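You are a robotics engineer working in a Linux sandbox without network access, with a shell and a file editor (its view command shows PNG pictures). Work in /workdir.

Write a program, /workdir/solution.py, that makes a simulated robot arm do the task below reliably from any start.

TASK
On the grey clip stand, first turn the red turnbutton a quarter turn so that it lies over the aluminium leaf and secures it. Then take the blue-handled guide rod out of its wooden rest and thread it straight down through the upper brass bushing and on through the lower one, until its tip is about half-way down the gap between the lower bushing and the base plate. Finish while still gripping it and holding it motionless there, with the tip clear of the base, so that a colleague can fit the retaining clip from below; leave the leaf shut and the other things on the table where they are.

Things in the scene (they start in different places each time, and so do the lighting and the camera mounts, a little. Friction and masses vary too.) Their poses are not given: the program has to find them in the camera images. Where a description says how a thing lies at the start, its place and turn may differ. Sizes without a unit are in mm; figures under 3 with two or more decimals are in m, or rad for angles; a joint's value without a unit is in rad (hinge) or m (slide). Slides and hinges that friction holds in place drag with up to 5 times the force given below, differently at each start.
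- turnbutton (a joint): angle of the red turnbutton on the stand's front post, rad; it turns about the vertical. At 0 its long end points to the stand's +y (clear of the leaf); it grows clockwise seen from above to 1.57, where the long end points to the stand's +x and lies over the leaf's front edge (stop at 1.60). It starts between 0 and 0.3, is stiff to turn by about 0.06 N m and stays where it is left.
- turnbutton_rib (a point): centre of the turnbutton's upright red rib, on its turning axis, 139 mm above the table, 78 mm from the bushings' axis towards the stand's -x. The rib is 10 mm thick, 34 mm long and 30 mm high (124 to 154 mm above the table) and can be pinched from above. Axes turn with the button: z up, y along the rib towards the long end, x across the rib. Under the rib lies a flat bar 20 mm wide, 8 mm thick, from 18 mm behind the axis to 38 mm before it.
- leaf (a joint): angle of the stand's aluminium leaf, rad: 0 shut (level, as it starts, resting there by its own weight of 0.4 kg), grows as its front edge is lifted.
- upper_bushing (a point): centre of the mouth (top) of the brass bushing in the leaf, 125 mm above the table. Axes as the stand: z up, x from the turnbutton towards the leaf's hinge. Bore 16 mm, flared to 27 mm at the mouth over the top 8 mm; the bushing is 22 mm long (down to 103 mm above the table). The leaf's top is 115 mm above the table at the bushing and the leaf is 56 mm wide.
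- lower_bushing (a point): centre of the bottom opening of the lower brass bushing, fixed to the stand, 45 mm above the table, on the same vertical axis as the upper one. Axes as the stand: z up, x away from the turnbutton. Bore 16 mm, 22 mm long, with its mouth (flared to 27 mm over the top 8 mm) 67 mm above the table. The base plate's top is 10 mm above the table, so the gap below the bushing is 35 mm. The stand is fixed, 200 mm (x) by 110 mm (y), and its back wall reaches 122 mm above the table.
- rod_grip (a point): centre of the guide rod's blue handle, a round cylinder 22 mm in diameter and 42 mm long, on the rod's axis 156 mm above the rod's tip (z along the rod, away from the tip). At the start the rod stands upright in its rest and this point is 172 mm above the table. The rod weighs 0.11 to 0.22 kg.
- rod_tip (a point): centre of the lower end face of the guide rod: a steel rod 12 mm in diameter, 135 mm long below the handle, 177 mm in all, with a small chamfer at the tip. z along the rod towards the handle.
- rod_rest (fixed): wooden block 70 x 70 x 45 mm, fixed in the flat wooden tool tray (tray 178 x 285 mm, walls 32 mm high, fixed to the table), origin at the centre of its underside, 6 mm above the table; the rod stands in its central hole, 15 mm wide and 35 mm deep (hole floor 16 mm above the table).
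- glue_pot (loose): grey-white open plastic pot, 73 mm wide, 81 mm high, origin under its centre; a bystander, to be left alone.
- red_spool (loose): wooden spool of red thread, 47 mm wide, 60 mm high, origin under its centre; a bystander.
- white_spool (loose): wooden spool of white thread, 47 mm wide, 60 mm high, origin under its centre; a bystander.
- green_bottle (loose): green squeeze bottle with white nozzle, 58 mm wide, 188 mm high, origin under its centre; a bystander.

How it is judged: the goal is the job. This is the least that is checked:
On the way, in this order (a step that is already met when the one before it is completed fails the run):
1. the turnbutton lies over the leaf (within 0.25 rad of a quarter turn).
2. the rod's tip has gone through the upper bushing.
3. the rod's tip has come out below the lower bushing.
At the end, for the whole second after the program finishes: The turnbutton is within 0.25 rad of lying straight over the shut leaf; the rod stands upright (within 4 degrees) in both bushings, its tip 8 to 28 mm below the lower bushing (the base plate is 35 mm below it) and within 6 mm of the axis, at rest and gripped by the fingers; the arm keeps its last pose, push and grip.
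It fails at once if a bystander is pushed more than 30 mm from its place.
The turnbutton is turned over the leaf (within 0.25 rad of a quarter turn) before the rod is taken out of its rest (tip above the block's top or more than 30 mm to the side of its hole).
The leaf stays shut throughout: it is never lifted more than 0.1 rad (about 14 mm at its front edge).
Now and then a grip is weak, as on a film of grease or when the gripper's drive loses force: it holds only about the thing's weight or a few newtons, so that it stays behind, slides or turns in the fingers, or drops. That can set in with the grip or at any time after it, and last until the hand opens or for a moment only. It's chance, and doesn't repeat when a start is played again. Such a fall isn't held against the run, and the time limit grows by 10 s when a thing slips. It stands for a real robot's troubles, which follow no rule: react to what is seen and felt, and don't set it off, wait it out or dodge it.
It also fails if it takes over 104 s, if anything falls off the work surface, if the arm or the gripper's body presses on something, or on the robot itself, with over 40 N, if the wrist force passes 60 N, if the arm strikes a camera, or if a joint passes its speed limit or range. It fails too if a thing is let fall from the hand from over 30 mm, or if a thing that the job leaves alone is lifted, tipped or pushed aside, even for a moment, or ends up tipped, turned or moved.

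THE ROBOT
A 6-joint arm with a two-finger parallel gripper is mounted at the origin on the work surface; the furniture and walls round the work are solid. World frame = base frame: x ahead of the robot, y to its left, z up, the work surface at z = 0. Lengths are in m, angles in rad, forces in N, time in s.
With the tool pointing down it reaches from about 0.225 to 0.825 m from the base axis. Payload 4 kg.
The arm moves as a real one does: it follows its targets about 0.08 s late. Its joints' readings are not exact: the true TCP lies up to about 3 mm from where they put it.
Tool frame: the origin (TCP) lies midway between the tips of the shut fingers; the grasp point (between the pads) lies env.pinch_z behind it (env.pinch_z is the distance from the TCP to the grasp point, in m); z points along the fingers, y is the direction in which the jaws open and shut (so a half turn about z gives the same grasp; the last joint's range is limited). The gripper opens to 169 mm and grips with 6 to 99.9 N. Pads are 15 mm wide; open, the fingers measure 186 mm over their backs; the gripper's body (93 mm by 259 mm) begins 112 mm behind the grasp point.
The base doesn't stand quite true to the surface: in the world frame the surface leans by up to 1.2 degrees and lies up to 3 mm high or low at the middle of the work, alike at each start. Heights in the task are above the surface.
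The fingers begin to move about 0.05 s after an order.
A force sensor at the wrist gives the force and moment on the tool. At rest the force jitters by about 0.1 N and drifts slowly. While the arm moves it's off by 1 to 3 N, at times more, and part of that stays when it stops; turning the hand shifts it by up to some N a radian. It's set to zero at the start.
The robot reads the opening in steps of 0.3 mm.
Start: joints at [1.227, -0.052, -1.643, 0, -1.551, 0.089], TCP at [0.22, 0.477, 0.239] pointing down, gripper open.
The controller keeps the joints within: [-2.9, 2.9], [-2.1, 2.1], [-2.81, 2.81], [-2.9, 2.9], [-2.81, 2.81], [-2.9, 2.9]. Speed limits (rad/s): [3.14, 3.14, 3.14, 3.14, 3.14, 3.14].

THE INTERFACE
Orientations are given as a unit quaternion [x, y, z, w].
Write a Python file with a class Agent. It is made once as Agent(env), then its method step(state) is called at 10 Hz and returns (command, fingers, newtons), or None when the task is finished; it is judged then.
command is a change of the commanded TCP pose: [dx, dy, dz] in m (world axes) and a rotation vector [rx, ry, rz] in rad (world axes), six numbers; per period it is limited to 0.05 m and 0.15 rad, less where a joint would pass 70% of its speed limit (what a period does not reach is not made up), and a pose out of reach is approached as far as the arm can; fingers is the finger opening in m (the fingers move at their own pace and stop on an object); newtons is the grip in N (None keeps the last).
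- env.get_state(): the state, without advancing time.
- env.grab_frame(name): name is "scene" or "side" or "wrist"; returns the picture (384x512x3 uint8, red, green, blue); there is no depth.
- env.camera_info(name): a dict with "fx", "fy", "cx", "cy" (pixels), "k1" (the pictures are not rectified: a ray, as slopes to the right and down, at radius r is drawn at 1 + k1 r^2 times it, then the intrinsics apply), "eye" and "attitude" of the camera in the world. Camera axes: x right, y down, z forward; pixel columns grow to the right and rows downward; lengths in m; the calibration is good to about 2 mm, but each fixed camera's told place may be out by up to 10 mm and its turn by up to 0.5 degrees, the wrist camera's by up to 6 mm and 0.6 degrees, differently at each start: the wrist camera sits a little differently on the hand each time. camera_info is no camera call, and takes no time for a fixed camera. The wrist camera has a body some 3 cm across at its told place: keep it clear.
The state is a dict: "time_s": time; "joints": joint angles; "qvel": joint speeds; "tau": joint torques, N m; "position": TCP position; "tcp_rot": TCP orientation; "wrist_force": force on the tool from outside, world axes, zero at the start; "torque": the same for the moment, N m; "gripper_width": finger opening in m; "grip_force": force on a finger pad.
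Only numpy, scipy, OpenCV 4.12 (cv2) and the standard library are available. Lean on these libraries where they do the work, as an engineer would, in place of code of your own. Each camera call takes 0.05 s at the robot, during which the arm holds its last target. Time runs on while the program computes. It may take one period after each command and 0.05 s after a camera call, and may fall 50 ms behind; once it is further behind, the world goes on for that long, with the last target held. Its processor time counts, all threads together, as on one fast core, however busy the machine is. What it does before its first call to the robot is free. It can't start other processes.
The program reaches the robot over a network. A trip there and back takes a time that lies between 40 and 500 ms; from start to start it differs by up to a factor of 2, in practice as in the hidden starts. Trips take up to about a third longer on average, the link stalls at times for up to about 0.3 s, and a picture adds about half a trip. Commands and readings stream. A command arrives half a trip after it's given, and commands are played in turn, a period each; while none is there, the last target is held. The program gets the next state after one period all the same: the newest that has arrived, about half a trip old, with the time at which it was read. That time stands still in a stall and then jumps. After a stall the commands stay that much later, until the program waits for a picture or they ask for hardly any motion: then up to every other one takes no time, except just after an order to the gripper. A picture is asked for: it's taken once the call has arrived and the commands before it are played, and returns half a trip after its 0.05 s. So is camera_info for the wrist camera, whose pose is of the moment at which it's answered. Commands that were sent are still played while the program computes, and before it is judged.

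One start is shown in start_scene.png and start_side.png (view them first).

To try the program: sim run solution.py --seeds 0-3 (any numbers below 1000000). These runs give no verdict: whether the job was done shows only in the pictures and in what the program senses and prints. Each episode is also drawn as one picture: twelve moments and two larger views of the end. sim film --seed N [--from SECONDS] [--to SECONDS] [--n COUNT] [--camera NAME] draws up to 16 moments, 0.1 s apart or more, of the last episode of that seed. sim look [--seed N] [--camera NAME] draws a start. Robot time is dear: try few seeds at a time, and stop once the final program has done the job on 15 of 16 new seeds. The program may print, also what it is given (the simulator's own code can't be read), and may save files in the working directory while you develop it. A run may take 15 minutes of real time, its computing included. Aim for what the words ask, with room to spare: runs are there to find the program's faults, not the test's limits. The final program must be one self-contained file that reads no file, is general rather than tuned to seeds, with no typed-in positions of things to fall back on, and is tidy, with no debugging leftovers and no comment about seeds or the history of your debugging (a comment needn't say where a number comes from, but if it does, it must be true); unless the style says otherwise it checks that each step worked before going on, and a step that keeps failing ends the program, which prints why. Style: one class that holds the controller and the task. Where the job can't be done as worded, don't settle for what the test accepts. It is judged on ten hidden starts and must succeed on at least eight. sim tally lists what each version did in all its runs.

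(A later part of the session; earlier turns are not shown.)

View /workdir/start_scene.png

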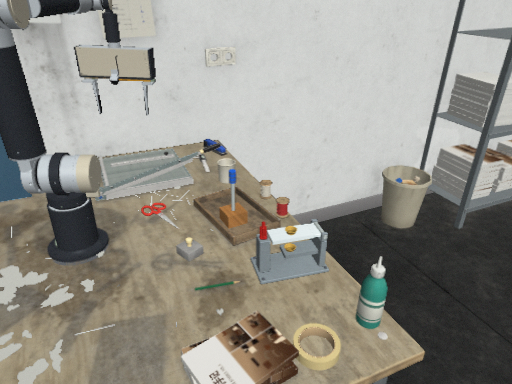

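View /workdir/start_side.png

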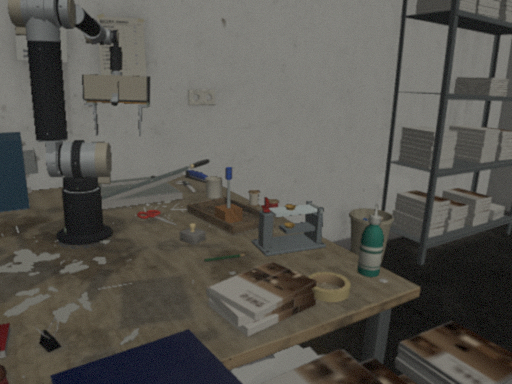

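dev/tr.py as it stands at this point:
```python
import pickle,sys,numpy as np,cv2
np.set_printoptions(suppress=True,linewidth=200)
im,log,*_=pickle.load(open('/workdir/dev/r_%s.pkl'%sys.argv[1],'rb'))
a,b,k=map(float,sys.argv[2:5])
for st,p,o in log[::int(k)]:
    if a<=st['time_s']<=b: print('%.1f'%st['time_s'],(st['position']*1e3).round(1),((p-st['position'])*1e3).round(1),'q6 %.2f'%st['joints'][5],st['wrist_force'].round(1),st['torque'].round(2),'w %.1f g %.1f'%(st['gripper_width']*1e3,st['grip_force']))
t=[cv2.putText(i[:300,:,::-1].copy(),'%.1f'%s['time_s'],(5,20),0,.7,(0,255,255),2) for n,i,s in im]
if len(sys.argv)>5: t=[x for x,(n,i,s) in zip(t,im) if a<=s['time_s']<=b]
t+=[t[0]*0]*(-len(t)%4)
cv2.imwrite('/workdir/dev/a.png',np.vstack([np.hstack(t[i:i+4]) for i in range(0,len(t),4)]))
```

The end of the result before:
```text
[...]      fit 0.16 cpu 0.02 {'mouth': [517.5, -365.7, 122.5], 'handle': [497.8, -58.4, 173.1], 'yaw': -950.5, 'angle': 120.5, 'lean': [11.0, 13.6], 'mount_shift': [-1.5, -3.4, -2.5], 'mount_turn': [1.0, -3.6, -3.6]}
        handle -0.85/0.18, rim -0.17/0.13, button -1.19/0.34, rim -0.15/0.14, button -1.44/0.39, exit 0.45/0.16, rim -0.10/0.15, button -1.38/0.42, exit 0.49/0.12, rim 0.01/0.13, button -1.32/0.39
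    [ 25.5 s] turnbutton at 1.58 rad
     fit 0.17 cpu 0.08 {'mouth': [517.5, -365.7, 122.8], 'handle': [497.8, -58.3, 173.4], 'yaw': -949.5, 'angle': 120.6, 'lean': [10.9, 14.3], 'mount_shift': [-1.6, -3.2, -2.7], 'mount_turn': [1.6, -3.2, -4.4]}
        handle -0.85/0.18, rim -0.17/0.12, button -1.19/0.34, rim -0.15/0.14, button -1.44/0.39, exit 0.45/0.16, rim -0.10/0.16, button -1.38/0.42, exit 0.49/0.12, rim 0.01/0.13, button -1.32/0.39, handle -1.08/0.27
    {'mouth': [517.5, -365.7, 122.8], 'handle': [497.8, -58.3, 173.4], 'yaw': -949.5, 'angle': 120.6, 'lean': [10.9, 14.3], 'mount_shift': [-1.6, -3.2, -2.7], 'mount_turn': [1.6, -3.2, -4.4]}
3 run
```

```bash
cd /workdir; python3 dev/tr.py 11395 17 50 3; ls pics
```

View /workdir/dev/a.png

```text
17.1 [ 448.3 -283.2  162.9] [ -0.6   0.4 -31. ] q6 -1.95 [0.7 1.2 0.5] [ 0.01 -0.03 -0.  ] w 39.9 g 0.0
17.4 [ 447.5 -283.   140.7] [  0.2   0.2 -10.5] q6 -1.95 [ 0.7  0.7 -0.2] [ 0.   -0.03 -0.01] w 39.9 g 0.0
17.7 [ 447.2 -283.   129.9] [0.5 0.3 0.3] q6 -1.95 [ 0.9  1.  -0.2] [ 0.01 -0.03 -0.01] w 39.9 g 0.0
18.0 [ 447.3 -283.1  129.9] [-0.  0. -0.] q6 -1.95 [0.9 1.  0. ] [ 0.   -0.03 -0.01] w 39.9 g 0.0
18.3 [ 447.3 -283.1  129.9] [-0.  0. -0.] q6 -1.95 [0.4 1.1 0. ] [-0.   -0.15 -0.  ] w 10.7 g 0.8
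18.6 [ 447.6 -283.1  129.9] [-0.3  0.  -0. ] q6 -1.95 [1.1 1.1 1. ] [ 0.07 -0.04 -0.26] w 9.7 g 39.9
18.9 [ 447.6 -283.1  129.9] [-0.3  0.  -0. ] q6 -1.95 [1.1 1.  1.3] [ 0.06 -0.03 -0.21] w 9.7 g 39.9
19.2 [ 447.6 -283.1  129.9] [-0.3  0.  -0. ] q6 -1.89 [1.1 0.4 1.1] [0.  0.  0.3] w 9.7 g 40.0
19.5 [ 447.5 -283.1  129.9] [-0.2  0.  -0. ] q6 -1.72 [ 0.6 -0.6  0.8] [-0.08  0.06  0.32] w 9.7 g 40.0
19.8 [ 447.4 -283.1  129.9] [-0.1 -0.  -0. ] q6 -1.49 [ 0.5 -0.8  1.1] [-0.08  0.07  0.33] w 9.7 g 40.0
20.1 [ 447.3 -283.   129.9] [-0.  -0.1 -0. ] q6 -1.23 [-1.4 -0.2  1.6] [0.06 0.15 0.33] w 9.7 g 40.0
20.4 [ 447.2 -282.9  129.9] [ 0.1 -0.2 -0. ] q6 -0.97 [-1.2  0.6  0.9] [0.31 0.14 0.32] w 9.7 g 40.0
20.7 [ 447.2 -282.8  129.9] [ 0.1 -0.3 -0. ] q6 -0.74 [-2.  1.  2.] [0.6  0.06 0.3 ] w 9.7 g 40.0
21.0 [ 447.2 -282.8  129.9] [ 0.1 -0.3 -0. ] q6 -0.57 [-2.4  1.9  2. ] [0.78 0.03 0.29] w 9.7 g 40.0
21.3 [ 447.2 -282.7  129.9] [ 0.1 -0.4 -0. ] q6 -0.48 [-2.7  2.4  2.3] [0.86 0.04 0.27] w 9.7 g 40.0
21.6 [ 447.2 -282.7  129.9] [ 0.1 -0.4 -0. ] q6 -0.48 [-2.6  2.3  2.5] [0.88 0.04 0.27] w 9.7 g 40.0
21.9 [ 447.2 -282.7  129.9] [ 0.1 -0.4 -0. ] q6 -0.48 [-2.8  2.3  2.3] [0.88 0.04 0.27] w 9.7 g 40.0
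22.2 [ 447.3 -284.2  129.8] [0.  1.1 0.1] q6 -0.47 [-3.1 -0.3  0.2] [-0.02  0.01 -0.02] w 34.7 g 0.0
22.5 [ 446.9 -284.2  129.7] [0.5 1.1 5.2] q6 -0.47 [-3.3 -0.3  0.2] [ 0.    0.   -0.02] w 39.9 g 0.0
22.8 [ 447.1 -284.   129.7] [ 1.2  0.9 54.9] q6 -0.47 [-3.2 -0.2  0.2] [-0.   -0.   -0.02] w 39.9 g 0.0
23.1 [ 445.7 -283.1  151.7] [ 3.1  0.  68.5] q6 -0.47 [-4.2 -0.  -1.8] [ 0.01  0.03 -0.02] w 39.9 g 0.0
23.4 [ 447.9 -284.   204.7] [-35.9   7.2  20.4] q6 -0.47 [-3.2  0.1  0.5] [-0.02 -0.01 -0.01] w 39.9 g 0.0
23.7 [ 443.3 -282.5  222.5] [-68.1  12.    7.4] q6 -0.48 [-1.5 -0.7 -0.2] [-0.04 -0.15 -0.02] w 62.5 g 0.0
24.0 [ 390.  -272.5  229.7] [-14.8   1.9   0.3] q6 -0.51 [-3.   0.2  0.2] [ 0.01  0.05 -0.01] w 70.0 g 0.0
24.3 [ 374.6 -271.1  230.6] [ 0.6  0.6 -0.6] q6 -0.52 [-3.2 -0.3  0.1] [-0.   -0.   -0.02] w 70.0 g 0.0
25.1 [ 375.  -270.7  230.2] [20.3 40.8 -1.2] q6 -0.52 [-3.1 -0.2  0.1] [-0.01 -0.   -0.02] w 70.0 g 0.0
25.4 [ 385.6 -250.2  228.6] [ 53.7 107.   -2.7] q6 -0.47 [-4.2 -1.7  0.5] [-0.14  0.07 -0.02] w 70.0 g 0.0
25.7 [ 423.5 -175.9  226.2] [ 55.  110.3  -3.1] q6 -0.29 [-2.8 -0.8  0.6] [-0.04 -0.01 -0.02] w 70.0 g 0.0
26.0 [467.4 -86.4 221.5] [21.  40.4  0.9] q6 -0.10 [-3.9  0.3  0.5] [ 0.02  0.   -0.02] w 70.0 g 0.0
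26.3 [488.3 -44.7 220.5] [ 0.2 -1.3  1.9] q6 -0.01 [-2.6  0.8 -0.1] [ 0.12 -0.05 -0.02] w 70.0 g 0.0
26.6 [489.7 -44.5 221.7] [-1.2 -1.5  0.7] q6 -0.00 [-3.4 -0.2 -0.2] [ 0.    0.   -0.02] w 70.0 g 0.0
26.9 [489.3 -45.2 221.8] [-0.  -0.  -1.8] q6 -0.00 [-3.3 -0.1  0.3] [-0.   -0.   -0.02] w 70.0 g 0.0
27.7 [489.2 -45.6 221.9] [ -0.5   0.2 -22.6] q6 -0.00 [-3.3 -0.3  0. ] [ 0.   -0.01 -0.02] w 70.0 g 0.0
28.0 [489.2 -45.8 209.7] [ -1.3   0.1 -38.1] q6 -0.00 [-3.3 -0.1  0.6] [-0.01 -0.01 -0.02] w 70.0 g 0.0
28.3 [488.  -46.2 181.9] [ -0.5   0.4 -24.2] q6 -0.00 [-3.5 -0.6  0.1] [-0.   -0.01 -0.02] w 70.0 g 0.0
28.6 [487.4 -46.5 160.6] [ 0.2  0.7 -2.8] q6 -0.00 [-3.1 -0.6 -0.5] [-0.   -0.01 -0.02] w 70.0 g 0.0
28.9 [487.5 -46.2 157.9] [0. 0. 0.] q6 -0.00 [-3.1 -0.3  0.2] [-0.   -0.01 -0.02] w 70.0 g 0.0
29.6 [487.4 -46.1 157.8] [ 0.1 -0.1  0.1] q6 -0.00 [-3.1 -0.2  0.2] [ 0.   -0.   -0.02] w 67.1 g 0.0
29.9 [487.4 -46.1 157.8] [ 0.1 -0.1  0.1] q6 -0.00 [-3.1 -0.1  0.2] [ 0.02 -0.01 -0.02] w 21.4 g 25.0
30.6 [487.4 -46.  157.8] [ 0.2 -0.3 10.1] q6 -0.00 [-3.2 -0.   0.2] [ 0.07 -0.01 -0.02] w 21.7 g 7.8
30.9 [485.9 -46.  159.6] [ 1.9 -0.3 18.3] q6 -0.00 [-3.7 -0.3 -1.2] [ 0.05 -0.01 -0.01] w 21.4 g 25.0
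31.2 [487.6 -46.1 174.5] [ 0.2 -0.2  3.4] q6 -0.00 [-3.3 -0.1 -1. ] [-0.    0.03 -0.03] w 21.4 g 25.0
31.5 [487.5 -46.1 177.6] [ 0.  -0.   3.4] q6 -0.00 [-3.3 -0.3 -1.7] [-0.01  0.01 -0.03] w 21.4 g 25.0
32.2 [487.5 -46.1 178.2] [ 0.6 -0.2 43. ] q6 -0.00 [-3.4 -0.4 -2.6] [-0.    0.01 -0.01] w 21.4 g 25.0
32.5 [488.3 -46.2 203.9] [ 0.6 -0.4 75.2] q6 -0.00 [-3.6  0.  -2.6] [ 0.   -0.02 -0.02] w 21.4 g 25.0
32.8 [489.5 -46.6 257.7] [ 0.1 -0.3 61.5] q6 -0.00 [-3.4  0.2 -0.9] [-0.01 -0.   -0.02] w 21.4 g 25.0
33.1 [489.5 -46.8 310. ] [  3.4 -20.7  12.3] q6 -0.00 [-3.6 -0.9 -0.2] [-0.    0.   -0.02] w 21.4 g 25.0
33.4 [490.6 -52.  323.2] [ 15.8 -97.2  -2. ] q6 -0.02 [-4.2  2.5 -2. ] [ 0.31  0.05 -0.02] w 21.4 g 25.0
33.7 [ 500.  -113.1  321.7] [  21.4 -127.4   -1.9] q6 -0.14 [-3.4  2.2 -0.5] [ 0.09  0.02 -0.02] w 21.4 g 25.0
34.0 [ 516.  -207.4  320.2] [ 12.5 -76.5  -1. ] q6 -0.30 [-3.2 -1.1 -2.1] [-0.02 -0.01 -0.02] w 21.4 g 25.0
34.3 [ 527.2 -277.9  318.8] [  0.9  -5.8 -30. ] q6 -0.40 [-3.6 -3.2 -1.6] [-0.32 -0.05 -0.01] w 21.4 g 25.0
34.6 [ 528.5 -284.7  305.2] [ -0.7   1.2 -33. ] q6 -0.41 [-3.4 -0.7 -0.3] [-0.01 -0.02 -0.02] w 21.4 g 25.0
34.9 [ 528.6 -282.7  272.7] [-0.8 -0.8 -0.5] q6 -0.41 [-3.4 -1.  -3. ] [-0.04  0.01 -0.02] w 21.4 g 25.0
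35.2 [ 528.6 -282.9  272.7] [-0.  -0.  -0.1] q6 -0.41 [-3.4 -0.3 -1.4] [-0.   -0.01 -0.03] w 21.4 g 25.0
35.9 [ 528.1 -283.7  272.6] [ 0.5  0.8 -1.6] q6 -0.41 [-3.2 -0.1 -1.4] [-0.   -0.01 -0.02] w 21.4 g 25.0
36.2 [ 527.9 -283.6  271.6] [ 0.7  0.7 -3.9] q6 -0.41 [-3.5 -0.2 -1.1] [-0.01 -0.01 -0.03] w 21.4 g 25.0
36.5 [ 528.  -283.7  268.7] [ 0.5  0.7 -5.9] q6 -0.41 [-3.2 -0.4 -1.2] [-0.   -0.02 -0.03] w 21.4 g 25.0
36.8 [ 527.9 -283.6  264.4] [ 0.4  0.7 -7.7] q6 -0.41 [-3.4 -0.4 -1.7] [-0.   -0.01 -0.02] w 21.4 g 25.0
37.1 [ 527.8 -283.6  259.1] [ 0.3  0.7 -9.5] q6 -0.41 [-3.4 -0.3 -1.2] [-0.   -0.01 -0.02] w 21.4 g 25.0
37.4 [ 527.3 -283.6  252.5] [  0.7   0.6 -10.9] q6 -0.41 [-3.1  0.4 -1.3] [-0.01 -0.   -0.02] w 21.4 g 25.0
37.7 [ 527.3 -283.6  245.3] [  0.5   0.7 -12.2] q6 -0.41 [-3.2 -0.2 -1.3] [-0.01  0.   -0.02] w 21.4 g 25.0
38.0 [ 527.2 -283.7  236.3] [  0.4   0.7 -12.1] q6 -0.41 [-3.4 -0.1 -1.6] [-0.01  0.   -0.02] w 21.4 g 25.0
38.3 [ 527.1 -283.7  228.2] [  0.3   0.7 -13. ] q6 -0.41 [-2.5 -0.3 -1.4] [-0.01 -0.01 -0.02] w 21.4 g 25.0
38.6 [ 526.9 -283.7  219.4] [  0.3   0.8 -13. ] q6 -0.41 [-3.2 -0.1 -1.6] [-0.01 -0.01 -0.03] w 21.4 g 25.0
38.9 [ 526.7 -283.8  211. ] [  0.3   0.8 -13.1] q6 -0.41 [-3.4 -0.2 -1.6] [-0.01 -0.02 -0.02] w 21.4 g 25.0
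39.2 [ 526.5 -283.7  201.3] [  0.3   0.8 -11.4] q6 -0.41 [-3.1 -0.  -1.2] [-0.01 -0.   -0.02] w 21.4 g 25.0
39.5 [ 526.3 -283.7  193. ] [  0.3   0.7 -10.3] q6 -0.41 [-3.5  0.1 -1.4] [-0.01 -0.01 -0.02] w 21.4 g 25.0
39.8 [ 526.1 -283.7  185.3] [ 0.4  0.7 -8.6] q6 -0.41 [-3.1  0.  -1.3] [-0.01 -0.02 -0.02] w 21.4 g 25.0
40.1 [ 526.  -283.7  178.8] [ 0.4  0.7 -7. ] q6 -0.41 [-3.5 -0.4 -2. ] [-0.02 -0.02 -0.02] w 21.4 g 25.0
40.4 [ 525.9 -283.7  174. ] [ 0.4  0.7 -5.6] q6 -0.41 [-3.4 -0.2 -1. ] [-0.01 -0.02 -0.02] w 21.4 g 25.0
40.7 [ 525.8 -283.7  169.8] [ 0.5  0.7 -3. ] q6 -0.41 [-3.3 -0.4 -1.4] [-0.01 -0.02 -0.02] w 21.4 g 25.0
41.0 [ 525.7 -283.7  167.3] [ 0.5  0.7 -0.5] q6 -0.41 [-3.2 -0.2 -1.1] [-0.01 -0.01 -0.02] w 21.4 g 25.0
41.3 [ 525.7 -283.7  166.5] [0. 0. 0.] q6 -0.41 [-3.1 -0.2 -1.2] [-0.01 -0.02 -0.02] w 21.4 g 25.0
film_4_0.png
film_4_1.png
film_7_0.png
film_7_1.png
film_7_2.png
look_1.png
look_2.png
look_3.png
look_4.png
look_5.png
look_6.png
```

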